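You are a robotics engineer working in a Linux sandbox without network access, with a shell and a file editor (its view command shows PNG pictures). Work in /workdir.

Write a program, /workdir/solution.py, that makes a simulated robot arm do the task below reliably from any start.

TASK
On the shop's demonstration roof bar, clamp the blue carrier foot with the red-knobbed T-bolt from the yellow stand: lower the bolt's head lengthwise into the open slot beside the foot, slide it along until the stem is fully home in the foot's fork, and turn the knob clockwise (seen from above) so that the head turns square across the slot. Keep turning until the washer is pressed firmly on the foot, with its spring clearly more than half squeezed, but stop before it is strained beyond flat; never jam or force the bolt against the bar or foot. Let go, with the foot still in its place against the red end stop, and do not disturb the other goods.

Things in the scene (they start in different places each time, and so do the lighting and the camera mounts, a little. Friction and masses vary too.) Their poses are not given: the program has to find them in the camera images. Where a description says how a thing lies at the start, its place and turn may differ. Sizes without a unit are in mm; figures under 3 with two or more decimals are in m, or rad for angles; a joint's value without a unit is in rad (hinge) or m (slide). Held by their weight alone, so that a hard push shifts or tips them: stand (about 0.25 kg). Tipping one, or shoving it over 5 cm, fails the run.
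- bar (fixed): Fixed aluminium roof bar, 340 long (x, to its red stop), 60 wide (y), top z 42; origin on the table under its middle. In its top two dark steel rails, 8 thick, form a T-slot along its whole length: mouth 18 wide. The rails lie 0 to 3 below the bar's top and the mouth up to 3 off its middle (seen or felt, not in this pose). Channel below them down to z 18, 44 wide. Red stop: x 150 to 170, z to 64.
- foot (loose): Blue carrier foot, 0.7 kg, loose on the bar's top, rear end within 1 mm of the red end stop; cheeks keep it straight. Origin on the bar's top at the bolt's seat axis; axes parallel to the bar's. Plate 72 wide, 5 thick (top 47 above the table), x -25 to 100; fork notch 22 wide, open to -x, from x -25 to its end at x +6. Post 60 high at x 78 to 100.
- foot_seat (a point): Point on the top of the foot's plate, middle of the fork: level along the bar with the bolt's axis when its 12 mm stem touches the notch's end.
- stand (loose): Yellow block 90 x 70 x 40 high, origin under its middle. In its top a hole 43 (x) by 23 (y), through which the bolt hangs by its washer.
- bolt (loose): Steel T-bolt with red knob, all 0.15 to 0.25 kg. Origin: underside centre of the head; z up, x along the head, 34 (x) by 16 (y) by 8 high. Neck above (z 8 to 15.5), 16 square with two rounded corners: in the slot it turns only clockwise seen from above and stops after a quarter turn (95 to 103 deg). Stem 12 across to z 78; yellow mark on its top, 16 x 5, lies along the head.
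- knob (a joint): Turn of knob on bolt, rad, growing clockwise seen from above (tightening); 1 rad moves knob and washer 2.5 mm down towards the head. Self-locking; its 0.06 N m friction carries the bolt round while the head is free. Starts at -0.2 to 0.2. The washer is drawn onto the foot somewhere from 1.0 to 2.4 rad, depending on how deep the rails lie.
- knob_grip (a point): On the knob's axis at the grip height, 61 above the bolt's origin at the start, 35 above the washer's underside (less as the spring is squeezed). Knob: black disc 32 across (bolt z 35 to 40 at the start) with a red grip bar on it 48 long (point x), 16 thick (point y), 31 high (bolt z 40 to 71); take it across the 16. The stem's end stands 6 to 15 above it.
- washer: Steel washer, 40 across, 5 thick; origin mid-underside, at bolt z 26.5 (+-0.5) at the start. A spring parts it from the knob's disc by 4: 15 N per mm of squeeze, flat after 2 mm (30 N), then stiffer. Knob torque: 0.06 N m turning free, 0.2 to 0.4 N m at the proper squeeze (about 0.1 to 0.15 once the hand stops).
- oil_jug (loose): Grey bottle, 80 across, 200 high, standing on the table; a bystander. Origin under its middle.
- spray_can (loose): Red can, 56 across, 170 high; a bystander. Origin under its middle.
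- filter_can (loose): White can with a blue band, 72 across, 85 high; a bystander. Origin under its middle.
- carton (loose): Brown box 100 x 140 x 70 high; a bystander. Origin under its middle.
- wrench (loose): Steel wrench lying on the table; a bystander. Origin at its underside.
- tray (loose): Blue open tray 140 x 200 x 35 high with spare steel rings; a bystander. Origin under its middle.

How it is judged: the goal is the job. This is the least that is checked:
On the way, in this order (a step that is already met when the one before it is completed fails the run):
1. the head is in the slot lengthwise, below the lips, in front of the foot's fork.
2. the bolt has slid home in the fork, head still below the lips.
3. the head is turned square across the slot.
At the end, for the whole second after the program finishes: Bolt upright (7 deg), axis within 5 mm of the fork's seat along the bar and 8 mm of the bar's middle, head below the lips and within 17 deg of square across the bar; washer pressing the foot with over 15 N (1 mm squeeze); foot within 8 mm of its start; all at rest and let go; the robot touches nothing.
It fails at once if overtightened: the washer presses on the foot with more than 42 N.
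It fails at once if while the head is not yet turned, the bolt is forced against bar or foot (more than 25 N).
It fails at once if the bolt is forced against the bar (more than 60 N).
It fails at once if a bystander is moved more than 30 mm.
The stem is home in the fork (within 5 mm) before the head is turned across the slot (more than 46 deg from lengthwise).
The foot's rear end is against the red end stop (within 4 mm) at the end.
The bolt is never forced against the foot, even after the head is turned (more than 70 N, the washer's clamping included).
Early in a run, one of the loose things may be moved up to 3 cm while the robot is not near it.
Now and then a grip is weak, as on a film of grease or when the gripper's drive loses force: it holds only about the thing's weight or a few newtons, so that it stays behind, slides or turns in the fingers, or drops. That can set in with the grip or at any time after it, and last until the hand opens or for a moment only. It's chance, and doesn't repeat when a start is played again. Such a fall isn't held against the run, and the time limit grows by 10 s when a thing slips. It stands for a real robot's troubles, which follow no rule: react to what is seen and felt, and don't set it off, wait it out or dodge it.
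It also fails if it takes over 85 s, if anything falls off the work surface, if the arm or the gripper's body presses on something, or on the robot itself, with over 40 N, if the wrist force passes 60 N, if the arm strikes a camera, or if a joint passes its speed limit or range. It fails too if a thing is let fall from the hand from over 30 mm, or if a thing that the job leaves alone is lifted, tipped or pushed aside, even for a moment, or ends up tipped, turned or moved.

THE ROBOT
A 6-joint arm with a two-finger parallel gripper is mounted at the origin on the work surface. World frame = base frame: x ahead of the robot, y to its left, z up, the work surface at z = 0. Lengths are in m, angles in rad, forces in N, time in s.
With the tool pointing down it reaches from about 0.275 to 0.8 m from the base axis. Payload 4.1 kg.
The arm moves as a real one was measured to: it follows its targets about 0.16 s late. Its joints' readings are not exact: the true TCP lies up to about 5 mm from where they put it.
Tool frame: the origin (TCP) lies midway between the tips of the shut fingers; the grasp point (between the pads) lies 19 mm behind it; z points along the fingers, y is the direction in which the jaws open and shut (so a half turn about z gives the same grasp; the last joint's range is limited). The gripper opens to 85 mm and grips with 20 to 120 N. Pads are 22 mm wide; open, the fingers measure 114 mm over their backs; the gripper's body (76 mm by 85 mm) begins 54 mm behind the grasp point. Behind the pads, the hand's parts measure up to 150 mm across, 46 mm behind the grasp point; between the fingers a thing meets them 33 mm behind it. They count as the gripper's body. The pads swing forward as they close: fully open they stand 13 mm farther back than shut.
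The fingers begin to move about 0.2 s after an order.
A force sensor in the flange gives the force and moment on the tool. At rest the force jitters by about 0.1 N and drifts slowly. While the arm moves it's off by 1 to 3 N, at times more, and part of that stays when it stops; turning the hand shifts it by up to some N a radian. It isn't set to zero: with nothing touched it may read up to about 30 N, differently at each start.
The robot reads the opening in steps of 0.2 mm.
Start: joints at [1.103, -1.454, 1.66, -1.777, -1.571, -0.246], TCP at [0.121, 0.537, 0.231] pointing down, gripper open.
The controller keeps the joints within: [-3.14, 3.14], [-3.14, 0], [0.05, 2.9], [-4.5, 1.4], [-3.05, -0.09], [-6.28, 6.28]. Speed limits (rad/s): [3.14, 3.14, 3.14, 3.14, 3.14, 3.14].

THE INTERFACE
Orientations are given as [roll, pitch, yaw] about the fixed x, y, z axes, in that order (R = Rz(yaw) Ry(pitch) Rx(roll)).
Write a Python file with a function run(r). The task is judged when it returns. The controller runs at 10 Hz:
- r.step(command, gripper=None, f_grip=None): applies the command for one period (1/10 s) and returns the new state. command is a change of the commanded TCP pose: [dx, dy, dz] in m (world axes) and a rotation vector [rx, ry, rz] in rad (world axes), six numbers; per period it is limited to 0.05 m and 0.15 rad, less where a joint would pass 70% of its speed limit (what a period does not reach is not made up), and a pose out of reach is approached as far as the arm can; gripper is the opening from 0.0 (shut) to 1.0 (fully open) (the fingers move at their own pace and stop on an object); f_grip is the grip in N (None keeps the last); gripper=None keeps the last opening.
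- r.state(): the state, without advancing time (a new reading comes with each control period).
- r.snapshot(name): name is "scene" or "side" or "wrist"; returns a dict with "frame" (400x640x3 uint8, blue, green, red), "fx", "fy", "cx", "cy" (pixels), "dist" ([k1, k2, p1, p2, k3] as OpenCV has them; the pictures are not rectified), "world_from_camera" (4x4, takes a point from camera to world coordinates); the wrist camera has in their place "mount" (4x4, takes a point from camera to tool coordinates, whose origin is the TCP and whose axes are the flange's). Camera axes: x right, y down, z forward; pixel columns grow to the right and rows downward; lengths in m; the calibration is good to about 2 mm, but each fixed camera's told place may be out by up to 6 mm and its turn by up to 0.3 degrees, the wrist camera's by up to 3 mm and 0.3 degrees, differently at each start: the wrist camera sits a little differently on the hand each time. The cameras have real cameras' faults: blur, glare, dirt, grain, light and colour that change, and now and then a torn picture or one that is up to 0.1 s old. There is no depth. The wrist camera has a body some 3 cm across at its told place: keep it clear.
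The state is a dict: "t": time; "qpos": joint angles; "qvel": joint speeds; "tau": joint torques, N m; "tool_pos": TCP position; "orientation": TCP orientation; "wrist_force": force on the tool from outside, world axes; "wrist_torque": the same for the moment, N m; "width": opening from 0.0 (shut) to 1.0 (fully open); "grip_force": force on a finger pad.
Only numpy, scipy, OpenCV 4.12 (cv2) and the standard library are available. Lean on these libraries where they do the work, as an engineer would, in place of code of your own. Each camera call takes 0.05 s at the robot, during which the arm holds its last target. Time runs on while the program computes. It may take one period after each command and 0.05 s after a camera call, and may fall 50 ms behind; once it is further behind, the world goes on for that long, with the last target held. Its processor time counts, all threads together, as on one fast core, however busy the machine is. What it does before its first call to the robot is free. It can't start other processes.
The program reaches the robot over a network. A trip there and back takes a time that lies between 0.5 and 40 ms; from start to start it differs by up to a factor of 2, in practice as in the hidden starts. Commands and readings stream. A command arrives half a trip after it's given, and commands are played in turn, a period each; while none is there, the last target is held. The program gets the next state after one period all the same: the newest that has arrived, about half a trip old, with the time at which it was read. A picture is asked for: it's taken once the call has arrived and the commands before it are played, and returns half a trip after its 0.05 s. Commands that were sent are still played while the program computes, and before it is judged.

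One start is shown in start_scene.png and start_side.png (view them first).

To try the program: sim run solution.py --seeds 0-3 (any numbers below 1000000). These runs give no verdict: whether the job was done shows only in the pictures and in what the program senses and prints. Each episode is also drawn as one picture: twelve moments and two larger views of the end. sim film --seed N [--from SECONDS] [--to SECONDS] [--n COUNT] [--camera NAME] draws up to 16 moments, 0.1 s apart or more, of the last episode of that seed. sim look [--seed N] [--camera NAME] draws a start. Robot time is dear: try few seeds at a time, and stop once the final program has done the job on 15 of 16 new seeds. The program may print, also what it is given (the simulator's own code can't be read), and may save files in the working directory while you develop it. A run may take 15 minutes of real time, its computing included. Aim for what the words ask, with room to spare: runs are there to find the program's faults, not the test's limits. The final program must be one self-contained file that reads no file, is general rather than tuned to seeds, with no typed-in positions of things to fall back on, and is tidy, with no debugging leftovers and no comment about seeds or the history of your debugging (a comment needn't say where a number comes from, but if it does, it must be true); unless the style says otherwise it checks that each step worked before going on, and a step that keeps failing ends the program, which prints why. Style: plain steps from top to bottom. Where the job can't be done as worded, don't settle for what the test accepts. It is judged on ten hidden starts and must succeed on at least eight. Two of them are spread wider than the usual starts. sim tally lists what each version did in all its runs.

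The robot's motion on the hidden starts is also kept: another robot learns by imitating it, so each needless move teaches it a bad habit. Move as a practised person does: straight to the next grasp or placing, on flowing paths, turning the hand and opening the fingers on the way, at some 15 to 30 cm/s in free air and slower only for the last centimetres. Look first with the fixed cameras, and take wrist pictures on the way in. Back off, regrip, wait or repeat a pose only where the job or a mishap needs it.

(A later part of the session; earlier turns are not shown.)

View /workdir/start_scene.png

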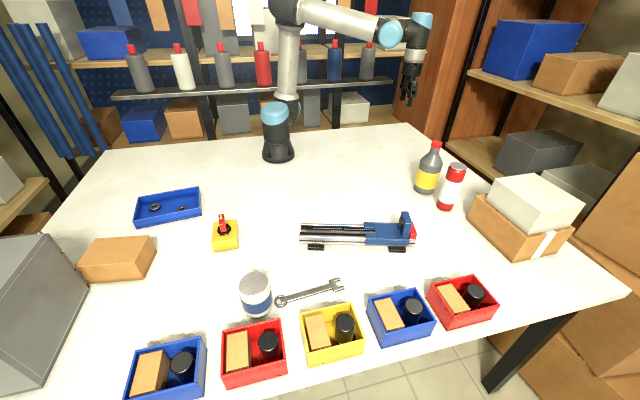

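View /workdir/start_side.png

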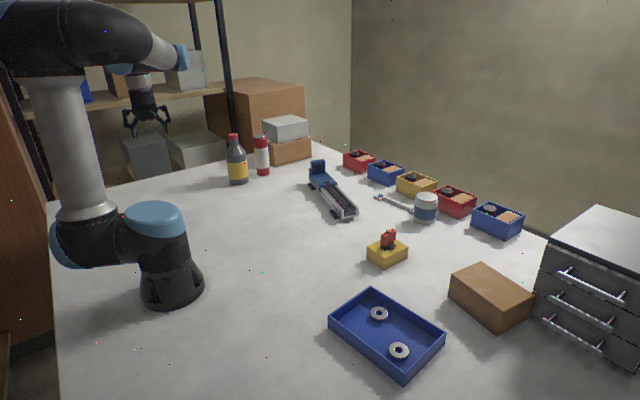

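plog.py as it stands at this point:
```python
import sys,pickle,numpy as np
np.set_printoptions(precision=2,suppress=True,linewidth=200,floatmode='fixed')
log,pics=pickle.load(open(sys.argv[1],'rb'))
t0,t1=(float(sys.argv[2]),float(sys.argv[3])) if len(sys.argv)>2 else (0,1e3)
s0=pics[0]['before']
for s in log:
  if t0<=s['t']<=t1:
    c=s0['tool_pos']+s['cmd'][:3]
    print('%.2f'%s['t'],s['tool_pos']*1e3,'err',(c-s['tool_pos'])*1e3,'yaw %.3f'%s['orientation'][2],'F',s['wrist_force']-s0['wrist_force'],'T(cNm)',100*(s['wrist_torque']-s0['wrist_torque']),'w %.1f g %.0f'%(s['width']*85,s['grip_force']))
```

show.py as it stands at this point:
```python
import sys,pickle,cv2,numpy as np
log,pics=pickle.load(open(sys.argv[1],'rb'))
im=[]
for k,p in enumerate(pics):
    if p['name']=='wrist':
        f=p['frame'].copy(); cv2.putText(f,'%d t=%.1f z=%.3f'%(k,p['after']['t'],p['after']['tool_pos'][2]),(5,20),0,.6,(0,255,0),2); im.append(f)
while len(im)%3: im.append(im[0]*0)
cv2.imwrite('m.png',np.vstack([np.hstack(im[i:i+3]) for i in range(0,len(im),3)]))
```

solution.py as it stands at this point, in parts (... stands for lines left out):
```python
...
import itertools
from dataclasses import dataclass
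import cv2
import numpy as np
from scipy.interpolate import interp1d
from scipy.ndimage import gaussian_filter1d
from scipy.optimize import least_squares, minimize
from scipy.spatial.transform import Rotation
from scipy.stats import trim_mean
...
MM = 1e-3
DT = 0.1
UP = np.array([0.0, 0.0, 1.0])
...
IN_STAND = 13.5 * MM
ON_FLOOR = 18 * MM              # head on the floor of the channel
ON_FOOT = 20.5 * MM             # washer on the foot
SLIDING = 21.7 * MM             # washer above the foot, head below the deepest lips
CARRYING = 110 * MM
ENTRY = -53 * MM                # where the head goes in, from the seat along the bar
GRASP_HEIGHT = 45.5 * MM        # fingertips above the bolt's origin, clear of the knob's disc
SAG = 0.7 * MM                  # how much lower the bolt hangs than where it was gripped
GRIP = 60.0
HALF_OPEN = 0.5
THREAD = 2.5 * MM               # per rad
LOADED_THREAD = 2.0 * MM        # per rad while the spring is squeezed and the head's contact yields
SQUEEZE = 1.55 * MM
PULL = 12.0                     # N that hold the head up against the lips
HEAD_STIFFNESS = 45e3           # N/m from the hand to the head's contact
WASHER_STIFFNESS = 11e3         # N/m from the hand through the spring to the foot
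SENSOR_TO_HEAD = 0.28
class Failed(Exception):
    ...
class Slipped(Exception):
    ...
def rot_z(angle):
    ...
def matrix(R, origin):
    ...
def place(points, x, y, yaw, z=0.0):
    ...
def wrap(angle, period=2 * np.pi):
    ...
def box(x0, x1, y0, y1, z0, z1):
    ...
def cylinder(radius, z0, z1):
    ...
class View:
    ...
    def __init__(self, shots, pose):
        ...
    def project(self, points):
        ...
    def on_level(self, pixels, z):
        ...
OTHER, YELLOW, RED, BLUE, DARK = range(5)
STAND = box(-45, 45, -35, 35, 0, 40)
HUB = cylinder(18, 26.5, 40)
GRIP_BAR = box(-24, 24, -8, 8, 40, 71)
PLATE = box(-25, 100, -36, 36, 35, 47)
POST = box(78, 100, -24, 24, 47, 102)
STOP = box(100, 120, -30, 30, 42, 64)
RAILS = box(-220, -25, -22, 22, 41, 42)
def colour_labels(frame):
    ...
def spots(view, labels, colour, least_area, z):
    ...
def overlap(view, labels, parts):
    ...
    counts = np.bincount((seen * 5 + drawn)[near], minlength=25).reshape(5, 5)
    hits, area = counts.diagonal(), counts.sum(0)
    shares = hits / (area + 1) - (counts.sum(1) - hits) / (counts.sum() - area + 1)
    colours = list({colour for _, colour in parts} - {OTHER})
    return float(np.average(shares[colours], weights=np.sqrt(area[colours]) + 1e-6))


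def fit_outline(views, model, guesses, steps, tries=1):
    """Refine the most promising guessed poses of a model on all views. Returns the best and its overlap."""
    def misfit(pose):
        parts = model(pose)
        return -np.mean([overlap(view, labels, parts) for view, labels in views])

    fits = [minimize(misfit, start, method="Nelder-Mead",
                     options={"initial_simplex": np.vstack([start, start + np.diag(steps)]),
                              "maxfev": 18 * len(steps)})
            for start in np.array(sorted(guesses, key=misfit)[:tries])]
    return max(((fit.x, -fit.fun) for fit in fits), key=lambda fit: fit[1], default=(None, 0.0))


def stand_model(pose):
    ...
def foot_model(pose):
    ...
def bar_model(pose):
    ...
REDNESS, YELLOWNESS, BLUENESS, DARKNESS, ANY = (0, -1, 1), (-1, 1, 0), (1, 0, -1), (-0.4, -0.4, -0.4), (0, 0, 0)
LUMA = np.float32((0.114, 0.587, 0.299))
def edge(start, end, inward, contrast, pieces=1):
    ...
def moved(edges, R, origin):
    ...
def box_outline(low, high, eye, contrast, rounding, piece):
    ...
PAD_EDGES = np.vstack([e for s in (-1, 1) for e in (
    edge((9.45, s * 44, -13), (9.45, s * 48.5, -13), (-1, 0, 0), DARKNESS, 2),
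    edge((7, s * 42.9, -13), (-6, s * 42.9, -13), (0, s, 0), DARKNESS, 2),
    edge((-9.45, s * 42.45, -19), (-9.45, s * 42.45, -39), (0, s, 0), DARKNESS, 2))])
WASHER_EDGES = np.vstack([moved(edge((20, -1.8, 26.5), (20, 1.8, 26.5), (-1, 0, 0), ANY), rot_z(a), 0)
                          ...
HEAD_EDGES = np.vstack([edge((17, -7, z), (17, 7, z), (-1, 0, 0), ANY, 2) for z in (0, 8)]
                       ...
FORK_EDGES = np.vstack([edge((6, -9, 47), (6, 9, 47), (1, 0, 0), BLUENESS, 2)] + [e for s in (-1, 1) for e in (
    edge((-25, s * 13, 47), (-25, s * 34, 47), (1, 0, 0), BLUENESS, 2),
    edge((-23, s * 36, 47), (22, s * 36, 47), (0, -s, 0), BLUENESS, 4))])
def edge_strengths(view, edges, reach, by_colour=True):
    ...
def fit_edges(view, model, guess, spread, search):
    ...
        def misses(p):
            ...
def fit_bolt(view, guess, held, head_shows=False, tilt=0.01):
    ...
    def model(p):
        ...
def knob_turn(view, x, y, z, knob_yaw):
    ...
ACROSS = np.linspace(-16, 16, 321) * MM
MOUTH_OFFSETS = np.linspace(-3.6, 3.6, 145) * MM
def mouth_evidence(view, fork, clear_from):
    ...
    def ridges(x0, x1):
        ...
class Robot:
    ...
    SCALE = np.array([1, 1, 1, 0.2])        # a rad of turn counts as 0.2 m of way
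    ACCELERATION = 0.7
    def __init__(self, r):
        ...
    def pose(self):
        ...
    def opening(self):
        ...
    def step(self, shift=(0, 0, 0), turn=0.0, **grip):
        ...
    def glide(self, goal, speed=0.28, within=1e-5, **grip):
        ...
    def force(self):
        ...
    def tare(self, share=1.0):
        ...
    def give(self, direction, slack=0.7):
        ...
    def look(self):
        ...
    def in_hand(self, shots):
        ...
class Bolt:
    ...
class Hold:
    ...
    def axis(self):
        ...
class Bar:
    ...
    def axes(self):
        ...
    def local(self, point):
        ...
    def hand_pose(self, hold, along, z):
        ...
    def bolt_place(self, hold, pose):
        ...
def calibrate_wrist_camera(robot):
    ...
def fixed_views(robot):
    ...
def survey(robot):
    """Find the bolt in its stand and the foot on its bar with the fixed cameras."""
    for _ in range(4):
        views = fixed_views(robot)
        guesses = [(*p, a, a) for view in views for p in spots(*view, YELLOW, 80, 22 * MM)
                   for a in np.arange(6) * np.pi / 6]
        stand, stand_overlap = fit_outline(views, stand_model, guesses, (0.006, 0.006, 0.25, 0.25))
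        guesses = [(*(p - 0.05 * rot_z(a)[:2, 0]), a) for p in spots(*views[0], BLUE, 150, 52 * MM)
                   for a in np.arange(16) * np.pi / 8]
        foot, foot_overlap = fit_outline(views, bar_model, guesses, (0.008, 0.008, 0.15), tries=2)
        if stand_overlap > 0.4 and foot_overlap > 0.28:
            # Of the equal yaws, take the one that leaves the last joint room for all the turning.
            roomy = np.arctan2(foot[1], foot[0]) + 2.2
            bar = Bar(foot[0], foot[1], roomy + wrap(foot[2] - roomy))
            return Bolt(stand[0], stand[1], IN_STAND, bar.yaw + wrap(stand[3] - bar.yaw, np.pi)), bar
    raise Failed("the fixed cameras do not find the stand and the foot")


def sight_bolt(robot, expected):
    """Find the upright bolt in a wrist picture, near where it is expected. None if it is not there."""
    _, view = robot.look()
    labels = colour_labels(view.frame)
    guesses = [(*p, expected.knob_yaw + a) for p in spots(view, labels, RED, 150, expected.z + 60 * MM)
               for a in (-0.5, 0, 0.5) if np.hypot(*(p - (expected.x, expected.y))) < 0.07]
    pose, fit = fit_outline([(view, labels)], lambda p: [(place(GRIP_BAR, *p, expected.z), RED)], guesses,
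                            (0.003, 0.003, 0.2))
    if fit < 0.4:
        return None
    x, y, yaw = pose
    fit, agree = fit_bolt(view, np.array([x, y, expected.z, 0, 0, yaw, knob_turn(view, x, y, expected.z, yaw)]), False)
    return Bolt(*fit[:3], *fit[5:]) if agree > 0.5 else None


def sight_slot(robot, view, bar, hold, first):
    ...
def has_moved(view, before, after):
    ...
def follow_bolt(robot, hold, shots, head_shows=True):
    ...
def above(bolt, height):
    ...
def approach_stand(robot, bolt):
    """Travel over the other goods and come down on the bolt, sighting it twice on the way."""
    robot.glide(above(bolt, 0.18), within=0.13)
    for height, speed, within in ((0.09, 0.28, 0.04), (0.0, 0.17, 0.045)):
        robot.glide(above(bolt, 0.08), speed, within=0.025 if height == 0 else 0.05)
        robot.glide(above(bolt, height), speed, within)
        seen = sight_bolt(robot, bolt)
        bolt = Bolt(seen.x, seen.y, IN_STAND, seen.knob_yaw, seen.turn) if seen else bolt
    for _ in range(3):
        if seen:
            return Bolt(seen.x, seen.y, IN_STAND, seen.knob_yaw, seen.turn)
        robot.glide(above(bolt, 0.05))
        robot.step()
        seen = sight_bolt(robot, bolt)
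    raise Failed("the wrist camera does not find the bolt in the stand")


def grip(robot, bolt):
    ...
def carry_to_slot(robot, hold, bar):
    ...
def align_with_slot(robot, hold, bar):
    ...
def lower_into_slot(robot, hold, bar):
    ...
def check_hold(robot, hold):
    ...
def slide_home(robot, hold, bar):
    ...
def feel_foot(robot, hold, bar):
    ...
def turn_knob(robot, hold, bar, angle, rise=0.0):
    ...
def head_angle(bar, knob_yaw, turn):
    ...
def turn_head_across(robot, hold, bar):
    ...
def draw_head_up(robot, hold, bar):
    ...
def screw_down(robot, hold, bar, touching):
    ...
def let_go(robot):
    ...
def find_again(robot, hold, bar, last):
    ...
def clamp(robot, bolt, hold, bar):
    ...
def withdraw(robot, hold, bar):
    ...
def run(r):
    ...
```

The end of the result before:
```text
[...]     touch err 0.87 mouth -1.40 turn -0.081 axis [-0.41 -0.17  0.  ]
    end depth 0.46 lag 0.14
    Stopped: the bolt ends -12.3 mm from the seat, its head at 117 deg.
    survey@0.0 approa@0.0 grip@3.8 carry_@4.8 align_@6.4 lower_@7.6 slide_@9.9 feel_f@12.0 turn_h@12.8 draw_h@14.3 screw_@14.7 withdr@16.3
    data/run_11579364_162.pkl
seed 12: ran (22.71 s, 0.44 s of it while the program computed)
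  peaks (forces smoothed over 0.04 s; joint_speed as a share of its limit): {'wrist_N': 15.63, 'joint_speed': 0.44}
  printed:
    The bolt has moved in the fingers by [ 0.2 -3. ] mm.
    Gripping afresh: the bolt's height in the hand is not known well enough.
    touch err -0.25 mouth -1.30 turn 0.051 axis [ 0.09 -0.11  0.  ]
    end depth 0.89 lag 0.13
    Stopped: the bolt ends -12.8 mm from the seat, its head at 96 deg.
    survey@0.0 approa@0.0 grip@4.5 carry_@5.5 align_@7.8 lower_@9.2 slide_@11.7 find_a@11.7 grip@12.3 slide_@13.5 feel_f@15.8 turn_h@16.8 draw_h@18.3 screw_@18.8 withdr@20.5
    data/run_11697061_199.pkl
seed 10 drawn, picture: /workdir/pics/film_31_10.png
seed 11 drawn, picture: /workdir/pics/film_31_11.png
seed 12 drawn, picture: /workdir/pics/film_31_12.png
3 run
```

```bash
cd /workdir; python3 plog.py data/run_11663568_175.pkl 12.5 19; python3 plog.py data/run_11579364_162.pkl 11.5 17 | cut -c1-125; cat > pev.py <<'E'
import sys,pickle,numpy as np
np.set_printoptions(precision=2,suppress=True,linewidth=200,floatmode='fixed')
for e in pickle.load(open(sys.argv[1].replace('run_','ev_'),'rb')):
    if e[0]=='start': print('--',e[1],round(e[2],2))
    elif e[1]=='fit_bolt': print('  bolt',e[3],e[4][0][:3]*1e3,np.degrees(e[4][0][3:]),round(e[4][1],2))
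    elif e[1]=='fit_edges':
        if len(e[4][0])==4: print('  edges',e[3],e[4][0]*1e3,round(e[4][1],2))
    elif e[1]=='fit_outline': print('  outline',e[3],None if e[4][0] is None else e[4][0]*1e3,round(e[4][1],2))
    elif e[1]!='sight_bolt': print('  ',e[1],e[3],e[4])
E
python3 pev.py data/run_11697061_199.pkl; python3 pev.py data/run_11579364_162.pkl;python3 show.py data/run_11697061_199.pkl
```

View /workdir/m.png

```text
12.58 [650.99 153.96  67.89] err [0.42 1.67 0.21] yaw 1.463 F [-1.53 -5.00 -0.86] T(cNm) [-104.38   24.12    1.00] w 15.0 g 60
12.68 [651.14 154.47  67.89] err [0.43 1.94 0.22] yaw 1.463 F [-2.73 -8.51  0.06] T(cNm) [-200.22   67.56    2.85] w 15.0 g 60
12.78 [651.21 154.60  67.88] err [-0.18 -0.72  0.22] yaw 1.463 F [-3.31 -9.32  0.90] T(cNm) [-238.16   86.19    3.03] w 15.0 g 60
12.93 [651.03 153.93  67.90] err [-0.00 -0.05  0.20] yaw 1.463 F [-0.66 -3.59 -0.84] T(cNm) [-68.79   7.41  -1.16] w 15.0 g 60
13.03 [650.98 153.79  67.89] err [ 0.03  0.04 -0.14] yaw 1.463 F [-0.62 -2.57 -1.02] T(cNm) [-36.09  -6.47  -0.27] w 15.0 g 60
13.13 [650.96 153.74  67.73] err [ 0.05  0.07 -0.33] yaw 1.464 F [-0.67 -1.65 -0.63] T(cNm) [-24.73  -3.90   1.19] w 15.0 g 60
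13.23 [650.93 153.71  67.41] err [ 0.08  0.08 -0.36] yaw 1.464 F [-0.37 -1.62 -0.35] T(cNm) [-19.70  -5.68   1.65] w 15.0 g 60
13.33 [650.91 153.71  67.07] err [ 0.09  0.08 -0.37] yaw 1.464 F [-0.71 -1.56 -0.93] T(cNm) [-16.69  -3.12   0.71] w 15.0 g 60
13.43 [650.91 153.71  66.72] err [ 0.10  0.08 -0.37] yaw 1.464 F [-0.64 -1.41 -0.70] T(cNm) [-14.14  -0.13   1.05] w 15.0 g 60
13.53 [650.93 153.71  66.50] err [ 0.08  0.08 -0.50] yaw 1.464 F [-1.82 -0.94  1.88] T(cNm) [-19.87  37.60   3.05] w 15.0 g 60
13.63 [650.95 153.72  66.30] err [ 0.03  0.06 -0.65] yaw 1.464 F [-3.33 -1.33  4.18] T(cNm) [-22.76  68.38   1.25] w 15.0 g 60
13.73 [650.96 153.73  66.14] err [ 0.02  0.05 -0.49] yaw 1.464 F [-4.10 -1.37  5.83] T(cNm) [-23.26  90.56   1.14] w 15.0 g 61
13.83 [650.95 153.73  66.19] err [0.03 0.05 1.11] yaw 1.464 F [-3.48 -1.52  4.94] T(cNm) [-22.81  77.07  -1.49] w 15.0 g 61
13.93 [650.91 153.73  66.67] err [0.02 0.06 0.63] yaw 1.459 F [-0.36 -1.37 -0.65] T(cNm) [-15.15  -3.64   4.01] w 15.0 g 60
14.03 [650.81 153.70  66.89] err [0.08 0.07 0.42] yaw 1.425 F [-1.17 -1.25 -2.48] T(cNm) [-13.90   5.93   1.64] w 15.0 g 60
14.13 [650.76 153.71  67.01] err [0.09 0.06 0.29] yaw 1.350 F [-0.31 -1.19 -1.05] T(cNm) [-13.17   9.28  -1.69] w 15.0 g 60
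14.23 [650.72 153.71  67.06] err [0.08 0.06 0.25] yaw 1.237 F [ 0.01 -0.33 -3.38] T(cNm) [-13.75  11.99  -4.28] w 15.0 g 60
14.33 [650.68 153.71  67.07] err [0.08 0.06 0.23] yaw 1.106 F [-0.41  1.10 -1.40] T(cNm) [-17.59  14.82 -10.22] w 15.0 g 60
14.43 [650.63 153.72  67.08] err [0.07 0.07 0.22] yaw 0.969 F [-0.86  0.81 -2.90] T(cNm) [-14.63  17.40 -19.79] w 15.0 g 60
14.53 [650.59 153.74  67.09] err [0.07 0.06 0.22] yaw 0.829 F [-0.60  1.13 -1.80] T(cNm) [-15.01  22.72 -22.82] w 15.0 g 60
14.63 [650.55 153.77  67.09] err [0.07 0.05 0.21] yaw 0.690 F [ 1.02  2.80 -3.19] T(cNm) [-15.29  23.73 -33.97] w 15.0 g 60
14.73 [650.51 153.81  67.10] err [0.07 0.05 0.21] yaw 0.550 F [ 0.86  1.60 -1.89] T(cNm) [-14.11  29.67 -40.90] w 15.0 g 60
14.83 [650.48 153.85  67.10] err [0.07 0.04 0.20] yaw 0.410 F [ 1.62  2.45 -2.76] T(cNm) [-10.34  32.35 -45.73] w 15.0 g 60
14.93 [650.46 153.88  67.11] err [0.07 0.05 0.20] yaw 0.270 F [ 0.51  2.92 -2.88] T(cNm) [ -7.56  36.27 -58.44] w 15.0 g 60
15.03 [650.42 153.91  67.10] err [0.08 0.07 0.20] yaw 0.130 F [ 3.91  2.94 -3.16] T(cNm) [ -2.33  41.33 -62.65] w 15.0 g 60
15.13 [650.40 153.95  67.11] err [0.09 0.07 0.20] yaw -0.010 F [ 4.18  1.94 -2.65] T(cNm) [ -0.66  45.47 -74.90] w 15.0 g 60
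15.23 [650.39 153.99  67.11] err [0.08 0.08 0.19] yaw -0.150 F [ 2.77  2.46 -2.45] T(cNm) [-16.31  28.12 -82.13] w 15.0 g 60
15.33 [650.64 153.77  67.25] err [-0.17  0.31  0.06] yaw -0.279 F [ 6.25 -0.14 -2.78] T(cNm) [-67.52 -37.49 -84.21] w 15.0 g 60
15.49 [650.65 153.70  67.25] err [-0.19  0.37  0.61] yaw -0.370 F [ 7.48  0.10 -4.25] T(cNm) [-64.37 -46.15 -86.15] w 15.0 g 59
15.59 [650.59 153.68  67.40] err [-0.13  0.38  1.00] yaw -0.407 F [ 8.03 -0.45 -5.92] T(cNm) [-61.47 -73.99 -84.59] w 15.0 g 59
15.69 [650.53 153.69  67.68] err [-0.03  0.37  1.27] yaw -0.446 F [ 8.01 -0.42 -8.20] T(cNm) [-50.35 -96.39 -88.08] w 15.0 g 59
15.79 [650.51 153.70  68.06] err [0.05 0.36 1.45] yaw -0.485 F [ 10.66  -0.19 -11.01] T(cNm) [ -42.41 -113.79  -86.31] w 15.0 g 59
15.89 [650.51 153.72  68.41] err [0.12 0.34 1.04] yaw -0.525 F [ 10.12  -0.41 -11.94] T(cNm) [ -33.08 -127.30  -87.03] w 15.0 g 59
15.99 [650.56 153.73  68.53] err [0.17 0.32 0.85] yaw -0.565 F [ 10.17  -0.35 -11.35] T(cNm) [ -32.97 -132.55  -89.53] w 15.0 g 59
16.09 [650.61 153.73  68.51] err [0.21 0.33 0.66] yaw -0.611 F [ 10.99  -0.23 -11.68] T(cNm) [ -29.29 -121.42  -91.11] w 15.0 g 59
16.19 [650.65 153.76  68.34] err [0.26 0.33 0.61] yaw -0.685 F [ 10.82  -0.82 -12.46] T(cNm) [ -24.33 -116.86  -93.93] w 15.0 g 59
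16.29 [650.71 153.78  68.13] err [0.28 0.31 0.59] yaw -0.776 F [ 11.53   0.55 -12.31] T(cNm) [ -20.75 -107.58  -97.65] w 15.0 g 59
16.39 [650.78 153.81  67.91] err [0.30 0.30 0.58] yaw -0.873 F [ 10.84   0.49 -11.66] T(cNm) [ -14.12  -93.51 -100.50] w 15.0 g 59
16.49 [650.83 153.83  67.67] err [0.31 0.30 0.60] yaw -0.972 F [ 11.01   0.01 -11.82] T(cNm) [ -10.60  -89.42 -101.98] w 15.0 g 59
16.59 [650.88 153.85  67.43] err [0.32 0.30 0.62] yaw -1.072 F [ 10.88  -0.80 -11.33] T(cNm) [ -4.84 -84.19 -99.31] w 15.0 g 59
16.69 [650.93 153.86  67.19] err [0.34 0.30 0.65] yaw -1.172 F [ 10.43  -0.28 -10.29] T(cNm) [  -3.32  -84.14 -104.77] w 15.0 g 59
16.79 [650.99 153.88  66.98] err [0.34 0.30 0.72] yaw -1.272 F [ 11.17  -0.38 -11.23] T(cNm) [   4.08  -79.96 -100.10] w 15.0 g 59
16.89 [651.03 153.90  66.82] err [0.35 0.29 0.72] yaw -1.372 F [  9.97  -1.82 -11.19] T(cNm) [  4.68 -65.62 -99.83] w 15.0 g 59
16.99 [651.10 153.92  66.75] err [0.33 0.28 0.64] yaw -1.472 F [  9.89  -3.36 -10.46] T(cNm) [ 11.31 -50.10 -97.36] w 15.0 g 59
17.09 [651.14 153.94  66.62] err [0.32 0.27 0.61] yaw -1.572 F [ 9.85 -2.41 -9.58] T(cNm) [ 13.26 -41.39 -94.66] w 15.0 g 59
17.19 [651.21 153.98  66.56] err [0.28 0.25 0.55] yaw -1.672 F [ 8.77 -2.29 -6.73] T(cNm) [ 21.98 -25.84 -94.80] w 15.0 g 59
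17.29 [651.25 154.01  66.48] err [0.27 0.22 0.57] yaw -1.771 F [ 7.05 -2.26 -7.66] T(cNm) [ 24.82 -27.72 -90.13] w 15.0 g 59
17.39 [651.30 154.02  66.43] err [0.25 0.21 0.59] yaw -1.863 F [ 8.54 -3.92 -6.74] T(cNm) [ 33.79 -24.20 -88.09] w 15.0 g 59
17.49 [651.34 154.06  66.45] err [0.22 0.17 0.60] yaw -1.938 F [ 8.67 -3.21 -8.27] T(cNm) [ 34.81 -31.21 -84.49] w 15.0 g 59
17.59 [651.35 154.07  66.43] err [0.21 0.17 0.68] yaw -1.993 F [ 7.46 -3.49 -7.39] T(cNm) [ 41.65 -30.21 -82.60] w 15.0 g 59
17.69 [651.36 154.08  66.41] err [0.21 0.15 0.37] yaw -2.026 F [ 7.24 -3.31 -7.42] T(cNm) [ 42.45 -36.17 -82.98] w 15.0 g 59
17.79 [651.37 154.08  66.34] err [0.19 0.15 0.43] yaw -2.040 F [ 7.28 -3.31 -6.13] T(cNm) [ 38.71 -15.00 -82.05] w 15.0 g 60
17.89 [651.55 154.21  66.72] err [0.02 0.02 0.06] yaw -2.044 F [ 5.98 -2.57 -0.52] T(cNm) [ 62.82  41.60 -96.25] w 28.2 g 0
17.99 [651.57 154.23  66.77] err [ 0.00  0.01 -0.00] yaw -2.046 F [ 5.80 -2.56 -0.18] T(cNm) [ 65.52  42.45 -95.52] w 41.9 g 0
18.09 [651.43 154.23  67.54] err [0.14 0.01 9.73] yaw -2.046 F [ 5.58 -2.36 -1.25] T(cNm) [ 63.77  42.80 -93.20] w 42.5 g 0
18.24 [651.44 154.22  76.26] err [ 0.12  0.01 22.01] yaw -2.046 F [ 5.70 -3.06 -2.26] T(cNm) [ 58.02  43.85 -96.42] w 42.5 g 0
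18.34 [651.54 154.22  89.78] err [ 0.03  0.01 28.47] yaw -2.046 F [ 5.68 -2.22 -0.59] T(cNm) [ 65.44  42.68 -92.88] w 42.5 g 0
18.44 [651.85 154.24 107.50] err [-0.28 -0.01 23.73] yaw -2.046 F [ 4.82 -1.56 -0.07] T(cNm) [ 61.98  41.76 -95.43] w 42.5 g 0
18.54 [651.95 154.25 122.53] err [-0.38 -0.02 14.25] yaw -2.046 F [ 5.22 -3.65 -0.54] T(cNm) [ 63.78  40.83 -92.93] w 42.5 g 0
11.53 [684.06  66.96  67.77] err [0.87 4.46 0.25] yaw 1.487 F [ 0.44 -0.61 -2.10] T(cNm) [ 6.46 -2.68 -0.22] w 15.0 g 60
11.62 [684.54  69.97  67.77] err [0.52 2.25 0.25] yaw 1.487 F [ 0.94 -0.52 -1.89] T(cNm) [ 2.36 -1.96  0.59] w 15.0 g 60
11.72 [684.81  71.49  67.77] err [0.38 1.51 0.25] yaw 1.487 F [ 0.95 -1.32 -1.56] T(cNm) [-24.35   1.40  -0.15] w 15.0 g 60
11.82 [684.94  72.04  67.78] err [0.39 1.76 0.24] yaw 1.487 F [ 0.06 -4.93 -0.93] T(cNm) [-113.79   23.74    1.38] w 15.0 g 6
11.93 [685.04  72.49  67.78] err [0.41 2.10 0.24] yaw 1.486 F [-1.61 -8.30 -0.68] T(cNm) [-222.07   63.77    1.27] w 15.0 g 6
12.03 [685.10  72.60  67.78] err [-0.09 -0.71  0.24] yaw 1.486 F [-1.77 -9.26  0.15] T(cNm) [-252.81   77.86    2.76] w 15.0 
12.18 [684.94  71.88  67.78] err [0.06 0.00 0.24] yaw 1.487 F [ 0.36 -3.22 -1.32] T(cNm) [-74.05  14.47   1.93] w 15.0 g 60
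12.28 [684.91  71.76  67.75] err [ 0.09  0.07 -0.08] yaw 1.487 F [ 0.47 -2.35 -0.81] T(cNm) [-46.56   8.01   1.12] w 15.0 g 6
12.38 [684.92  71.71  67.64] err [ 0.07  0.08 -0.32] yaw 1.487 F [ 0.29 -1.86  0.34] T(cNm) [-31.87  18.00   0.47] w 15.0 g 6
12.48 [684.92  71.70  67.45] err [ 0.06  0.08 -0.48] yaw 1.487 F [-0.79 -1.32  2.21] T(cNm) [-24.10  44.43   0.87] w 15.0 g 6
12.58 [684.94  71.70  67.27] err [ 0.03  0.07 -0.65] yaw 1.487 F [-1.82 -1.56  3.91] T(cNm) [-20.43  74.95  -0.47] w 15.0 g 6
12.68 [684.94  71.69  67.10] err [ 0.02  0.08 -0.49] yaw 1.487 F [-2.89 -1.51  5.26] T(cNm) [-19.22  99.75  -0.52] w 15.0 g 6
12.78 [684.93  71.70  67.14] err [0.03 0.07 1.05] yaw 1.487 F [-2.26 -1.40  4.07] T(cNm) [-19.61  81.28   0.04] w 15.0 g 61
12.88 [684.88  71.71  67.57] err [0.06 0.08 0.62] yaw 1.482 F [ 0.93 -1.02 -0.77] T(cNm) [-22.33   6.97   1.37] w 15.0 g 60
12.98 [684.80  71.68  67.74] err [0.19 0.11 0.44] yaw 1.449 F [ 0.17 -1.47 -2.37] T(cNm) [-26.45  13.09  -1.14] w 15.0 g 60
13.08 [684.79  71.69  67.83] err [0.27 0.11 0.36] yaw 1.373 F [-1.52 -1.45 -1.40] T(cNm) [-24.70  19.03   2.06] w 15.0 g 60
13.18 [684.83  71.70  67.87] err [0.29 0.10 0.32] yaw 1.260 F [-0.36 -1.89 -0.93] T(cNm) [-26.52  18.94   3.05] w 15.0 g 60
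13.28 [684.88  71.69  67.89] err [0.29 0.09 0.30] yaw 1.129 F [-2.62 -1.30 -1.51] T(cNm) [-27.92  20.27   5.30] w 15.0 g 60
13.38 [684.93  71.66  67.89] err [0.30 0.10 0.30] yaw 0.992 F [-1.68 -1.96 -2.48] T(cNm) [-29.59  23.73   4.55] w 15.0 g 60
13.48 [684.99  71.64  67.88] err [0.30 0.10 0.31] yaw 0.853 F [-2.86 -2.62 -1.64] T(cNm) [-34.84  26.55   4.62] w 15.0 g 60
13.58 [685.04  71.59  67.88] err [0.30 0.11 0.31] yaw 0.713 F [-3.12 -1.57 -1.18] T(cNm) [-32.51  27.54   6.24] w 15.0 g 60
13.68 [685.09  71.57  67.88] err [0.30 0.09 0.31] yaw 0.573 F [-3.52 -0.46 -2.40] T(cNm) [-36.46  29.27   5.73] w 15.0 g 60
13.78 [685.15  71.53  67.89] err [0.28 0.08 0.30] yaw 0.433 F [-3.45  1.45 -1.51] T(cNm) [-33.22  28.70   8.16] w 15.0 g 60
13.88 [685.19  71.49  67.88] err [0.27 0.07 0.30] yaw 0.293 F [-1.29  1.01 -2.00] T(cNm) [-29.82  26.90   6.45] w 15.0 g 60
13.98 [685.23  71.46  67.88] err [0.25 0.04 0.31] yaw 0.153 F [-2.54  1.38 -1.68] T(cNm) [-26.94  25.54   7.55] w 15.0 g 60
14.08 [685.27  71.41  67.90] err [0.23 0.03 0.29] yaw 0.013 F [-4.01  2.54 -1.04] T(cNm) [-23.78  22.93   5.51] w 15.0 g 60
14.18 [685.29  71.37  67.89] err [0.21 0.01 0.29] yaw -0.127 F [-3.19  2.10 -1.73] T(cNm) [-19.12  19.85   6.33] w 15.0 g 60
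14.28 [685.31  71.34  67.90] err [0.20 0.03 0.29] yaw -0.255 F [-4.30  4.13 -2.07] T(cNm) [-11.50  28.12   6.07] w 15.0 g 60
14.43 [685.27  71.32  67.86] err [0.24 0.03 0.88] yaw -0.345 F [-3.60  2.55 -3.48] T(cNm) [-15.50  11.57  10.04] w 15.0 g 59
14.53 [685.19  71.31  67.98] err [0.32 0.03 1.31] yaw -0.383 F [-1.61  1.70 -5.33] T(cNm) [-14.23 -13.97   7.33] w 15.0 g 59
14.63 [685.11  71.30  68.24] err [0.39 0.02 1.60] yaw -0.422 F [-0.83  3.79 -7.43] T(cNm) [-12.42 -37.09   9.42] w 15.0 g 59
14.73 [685.06  71.30  68.58] err [0.44 0.00 1.81] yaw -0.461 F [-0.69  4.24 -9.89] T(cNm) [-11.52 -56.23  10.29] w 15.0 g 59
14.83 [685.03  71.29  68.94] err [ 0.49 -0.01  1.41] yaw -0.501 F [ -0.33   4.69 -11.28] T(cNm) [-10.98 -71.07  12.35] w 15.0
14.93 [685.03  71.27  69.06] err [ 0.51 -0.02  1.22] yaw -0.541 F [  0.88   4.53 -11.63] T(cNm) [ -7.37 -87.96  11.67] w 15.0
15.03 [685.05  71.26  69.06] err [ 0.54 -0.05  1.00] yaw -0.587 F [  0.54   4.12 -11.96] T(cNm) [ -5.95 -78.76   9.24] w 15.0
15.13 [685.05  71.24  68.91] err [ 0.55 -0.09  0.93] yaw -0.661 F [  0.44   4.32 -10.77] T(cNm) [  0.95 -77.86  11.29] w 15.0
15.23 [685.06  71.22  68.70] err [ 0.56 -0.11  0.93] yaw -0.753 F [ -0.17   5.02 -11.98] T(cNm) [  5.63 -76.29   8.05] w 15.0
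15.33 [685.06  71.20  68.46] err [ 0.57 -0.13  0.94] yaw -0.850 F [  1.12   5.70 -13.31] T(cNm) [ 10.52 -74.93   7.14] w 15.0
15.43 [685.07  71.18  68.24] err [ 0.56 -0.16  0.90] yaw -0.949 F [  0.39   4.78 -12.65] T(cNm) [ 13.23 -71.99   5.43] w 15.0
15.53 [685.06  71.17  67.99] err [ 0.57 -0.18  0.96] yaw -1.049 F [  1.77   5.67 -12.45] T(cNm) [ 21.02 -71.84   4.93] w 15.0
15.63 [685.06  71.15  67.78] err [ 0.56 -0.19  0.99] yaw -1.149 F [  3.27   6.85 -10.80] T(cNm) [ 26.59 -66.73   5.34] w 15.0
15.73 [685.06  71.14  67.65] err [ 0.55 -0.21  0.96] yaw -1.248 F [ 1.96  5.73 -9.58] T(cNm) [ 31.05 -51.28   6.37] w 15.0 g 
15.83 [685.06  71.12  67.57] err [ 0.51 -0.22  0.91] yaw -1.348 F [ 0.25  5.99 -9.17] T(cNm) [ 36.48 -38.64   6.15] w 15.0 g 
15.93 [685.05  71.12  67.48] err [ 0.49 -0.23  0.87] yaw -1.448 F [ 1.19  7.40 -8.60] T(cNm) [ 39.54 -27.36   5.48] w 15.0 g 
16.03 [685.04  71.12  67.41] err [ 0.46 -0.24  0.82] yaw -1.548 F [ 1.67  8.35 -7.65] T(cNm) [ 42.13 -28.38   3.64] w 15.0 g 
16.13 [685.02  71.10  67.35] err [ 0.44 -0.23  0.83] yaw -1.646 F [ 1.47  6.43 -8.80] T(cNm) [ 46.02 -30.08   2.82] w 15.0 g 
16.23 [685.02  71.11  67.34] err [ 0.42 -0.24  0.82] yaw -1.728 F [ 1.98  6.46 -8.58] T(cNm) [ 46.78 -26.06   2.53] w 15.0 g 
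16.33 [685.01  71.11  67.35] err [ 0.42 -0.24  0.83] yaw -1.790 F [ 2.71  7.33 -6.66] T(cNm) [ 48.83 -18.69   1.65] w 15.0 g 
16.43 [684.99  71.12  67.28] err [ 0.43 -0.24  0.48] yaw -1.833 F [ 0.68  7.62 -6.50] T(cNm) [ 48.24 -22.49   1.14] w 15.0 g 
16.53 [685.02  71.12  67.20] err [ 0.41 -0.24  0.56] yaw -1.852 F [ 0.39  6.46 -5.30] T(cNm) [49.29  3.69  1.57] w 15.0 g 60
16.63 [685.40  70.91  67.70] err [ 0.02 -0.03  0.06] yaw -1.859 F [1.27 6.32 0.37] T(cNm) [  7.93   1.24 -14.64] w 28.2 g 0
16.73 [685.43  70.88  67.76] err [-0.00  0.00  0.00] yaw -1.861 F [1.10 5.96 0.25] T(cNm) [  9.12   0.89 -12.58] w 41.9 g 0
16.83 [685.29  70.88  68.52] err [ 0.13 -0.00  9.74] yaw -1.861 F [ 0.99  6.31 -0.43] T(cNm) [  8.84   1.91 -13.60] w 42.5 g 
16.99 [685.31  70.87  77.49] err [ 0.11  0.01 21.77] yaw -1.862 F [ 1.82  6.02 -2.45] T(cNm) [  9.23   1.10 -13.02] w 42.5 g 
  edges 0 [ 0.03 -1.14 -1.56  1.68] 1.0
-- survey 0.0
  outline 2 [ 365.29 -337.60  -55.48   70.59] 0.78
  outline 2 [ 644.74   90.27 1397.05] 0.53
-- approach_stand 0.0
  outline 3 [ 368.59 -342.39 -133.14] 0.52
   knob_turn 3 0.017106928559473378
  bolt 3 [ 368.52 -342.60   13.09] [ 0.02 -0.15 -6.35  0.95] 0.75
  outline 4 [ 382.91 -344.17 -128.77] 0.41
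   knob_turn 4 0.02605609382459062
  bolt 4 [ 373.94 -342.90   15.20] [-0.57 -0.19 -8.42  5.06] 0.82
-- grip 4.47
  bolt 5 [ -6.20   0.07 -44.91] [ 0.18  0.22 -0.09  3.08] 0.86
-- carry_to_slot 5.47
  bolt 8 [ -6.12   0.14 -44.92] [ 0.29  0.20 -0.08  4.08] 0.93
-- align_with_slot 7.78
  outline 9 [ 648.28   90.68 1400.33] 0.65
  edges 9 [ 650.11   91.07 1378.84   -0.18] 0.43
  outline 10 [ 649.26   90.80 1375.24] 0.73
  edges 10 [ 649.62   93.50 1379.85    3.34] 0.93
  bolt 10 [ -5.16   0.01 -45.45] [ 0.32 -1.70  0.58  3.42] 0.9
  bolt 11 [ -5.71  -0.28 -47.24] [ 0.25 -2.31  1.22  3.13] 0.86
  bolt 11 [ -5.94  -0.32 -47.90] [ 0.28 -2.46  1.39  2.86] 0.9
  bolt 11 [ -5.93  -0.30 -47.84] [ 0.28 -2.42  1.39  2.83] 0.9
  bolt 11 [ -5.86  -0.30 -47.63] [ 0.27 -2.31  1.26  3.01] 0.9
  bolt 11 [ -5.75  -0.29 -47.33] [ 0.25 -2.35  1.22  3.12] 0.86
  edges 12 [ 648.83   89.73 1378.39    3.17] 1.0
  bolt 12 [ -5.94  -0.20 -47.83] [ 0.35 -2.39  1.36  2.92] 0.79
-- lower_into_slot 9.18
-- slide_home 11.73
  bolt 13 [ -4.37   0.19 -45.35] [ 0.36 -2.46  1.42  3.09] 0.86
-- find_again 11.73
  outline 14 [ 639.64   41.01 1308.69] 0.71
   knob_turn 14 0.06035750074219637
  bolt 14 [640.53  37.84  20.99] [-0.98  1.43 75.45  2.94] 0.82
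-- grip 12.29
  bolt 15 [ -0.59  -0.11 -42.96] [0.01 1.56 0.03 3.78] 0.86
-- slide_home 13.49
  bolt 16 [ -0.74  -0.13 -43.11] [0.02 1.60 0.01 4.12] 0.81
  bolt 17 [  0.06   0.08 -42.13] [0.07 1.60 0.12 4.04] 0.81
-- feel_foot 15.75
   feel_foot 17 0.06655411012037672
-- turn_head_across 16.8
   knob_turn 18 0.04282201222211013
-- draw_head_up 18.3
-- screw_down 18.76
-- withdraw 20.46
  outline 19 [  644.38    77.00 -1950.71] 0.6
   knob_turn 19 1.5619538148238559
  bolt 19 [644.65  77.48  24.25] [   0.04   -0.19 -113.36   95.93] 0.61
  edges 0 [-3.28 -0.13  0.56  3.06] 1.0
-- survey 0.0
  outline 2 [ 473.42 -128.76  195.74  143.18] 0.75
  outline 2 [ 683.21   63.54 1389.80] 0.6
-- approach_stand 0.0
  outline 3 [ 477.66 -124.96  349.10] 0.54
   knob_turn 3 0.1324176335693099
  bolt 3 [ 478.95 -126.05    8.85] [-0.11 -0.57 14.57 -4.16] 0.93
  outline 4 [ 478.14 -125.27  221.08] 0.68
   knob_turn 4 0.1384425181148612
  bolt 4 [ 479.14 -124.99   14.59] [-0.11  0.06 14.01 -4.68] 0.96
-- grip 3.77
  bolt 5 [ -0.78  -0.27 -45.69] [-0.07  0.22  0.17 -4.69] 1.0
-- carry_to_slot 4.79
  bolt 8 [ -0.54  -0.18 -45.14] [-0.03  0.31  0.16 -4.65] 0.9
-- align_with_slot 6.41
  outline 9 [ 683.23   69.19 1426.53] 0.51
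  edges 9 [ 683.92   70.93 1395.06    5.95] 0.5
  outline 10 [ 683.56   69.65 1372.45] 0.64
  edges 10 [ 683.81   72.20 1403.76    2.05] 0.93
  bolt 10 [  0.38  -0.02 -45.08] [-0.01 -0.18  0.14 -5.69] 0.83
  edges 11 [ 684.10   73.70 1405.62    3.56] 1.0
  bolt 11 [  0.31  -0.09 -45.08] [-0.05 -0.13  0.24 -5.41] 0.97
-- lower_into_slot 7.62
-- slide_home 9.88
  bolt 12 [  0.21  -0.01 -43.09] [-0.19  0.87  0.43 -5.78] 0.81
  bolt 13 [ -0.99  -0.28 -45.60] [-0.12  0.58  0.10 -5.04] 0.95
-- feel_foot 12.03
   feel_foot 13 0.06768851809850893
-- turn_head_across 12.78
   knob_turn 14 -0.06515988441457488
-- draw_head_up 14.28
-- screw_down 14.73
-- withdraw 16.33
  outline 15 [  681.99    57.89 -1761.91] 0.58
   knob_turn 15 1.473418224612813
  bolt 15 [681.93  61.57  21.34] [  -0.56   -0.51 -101.76   65.79] 0.75
```

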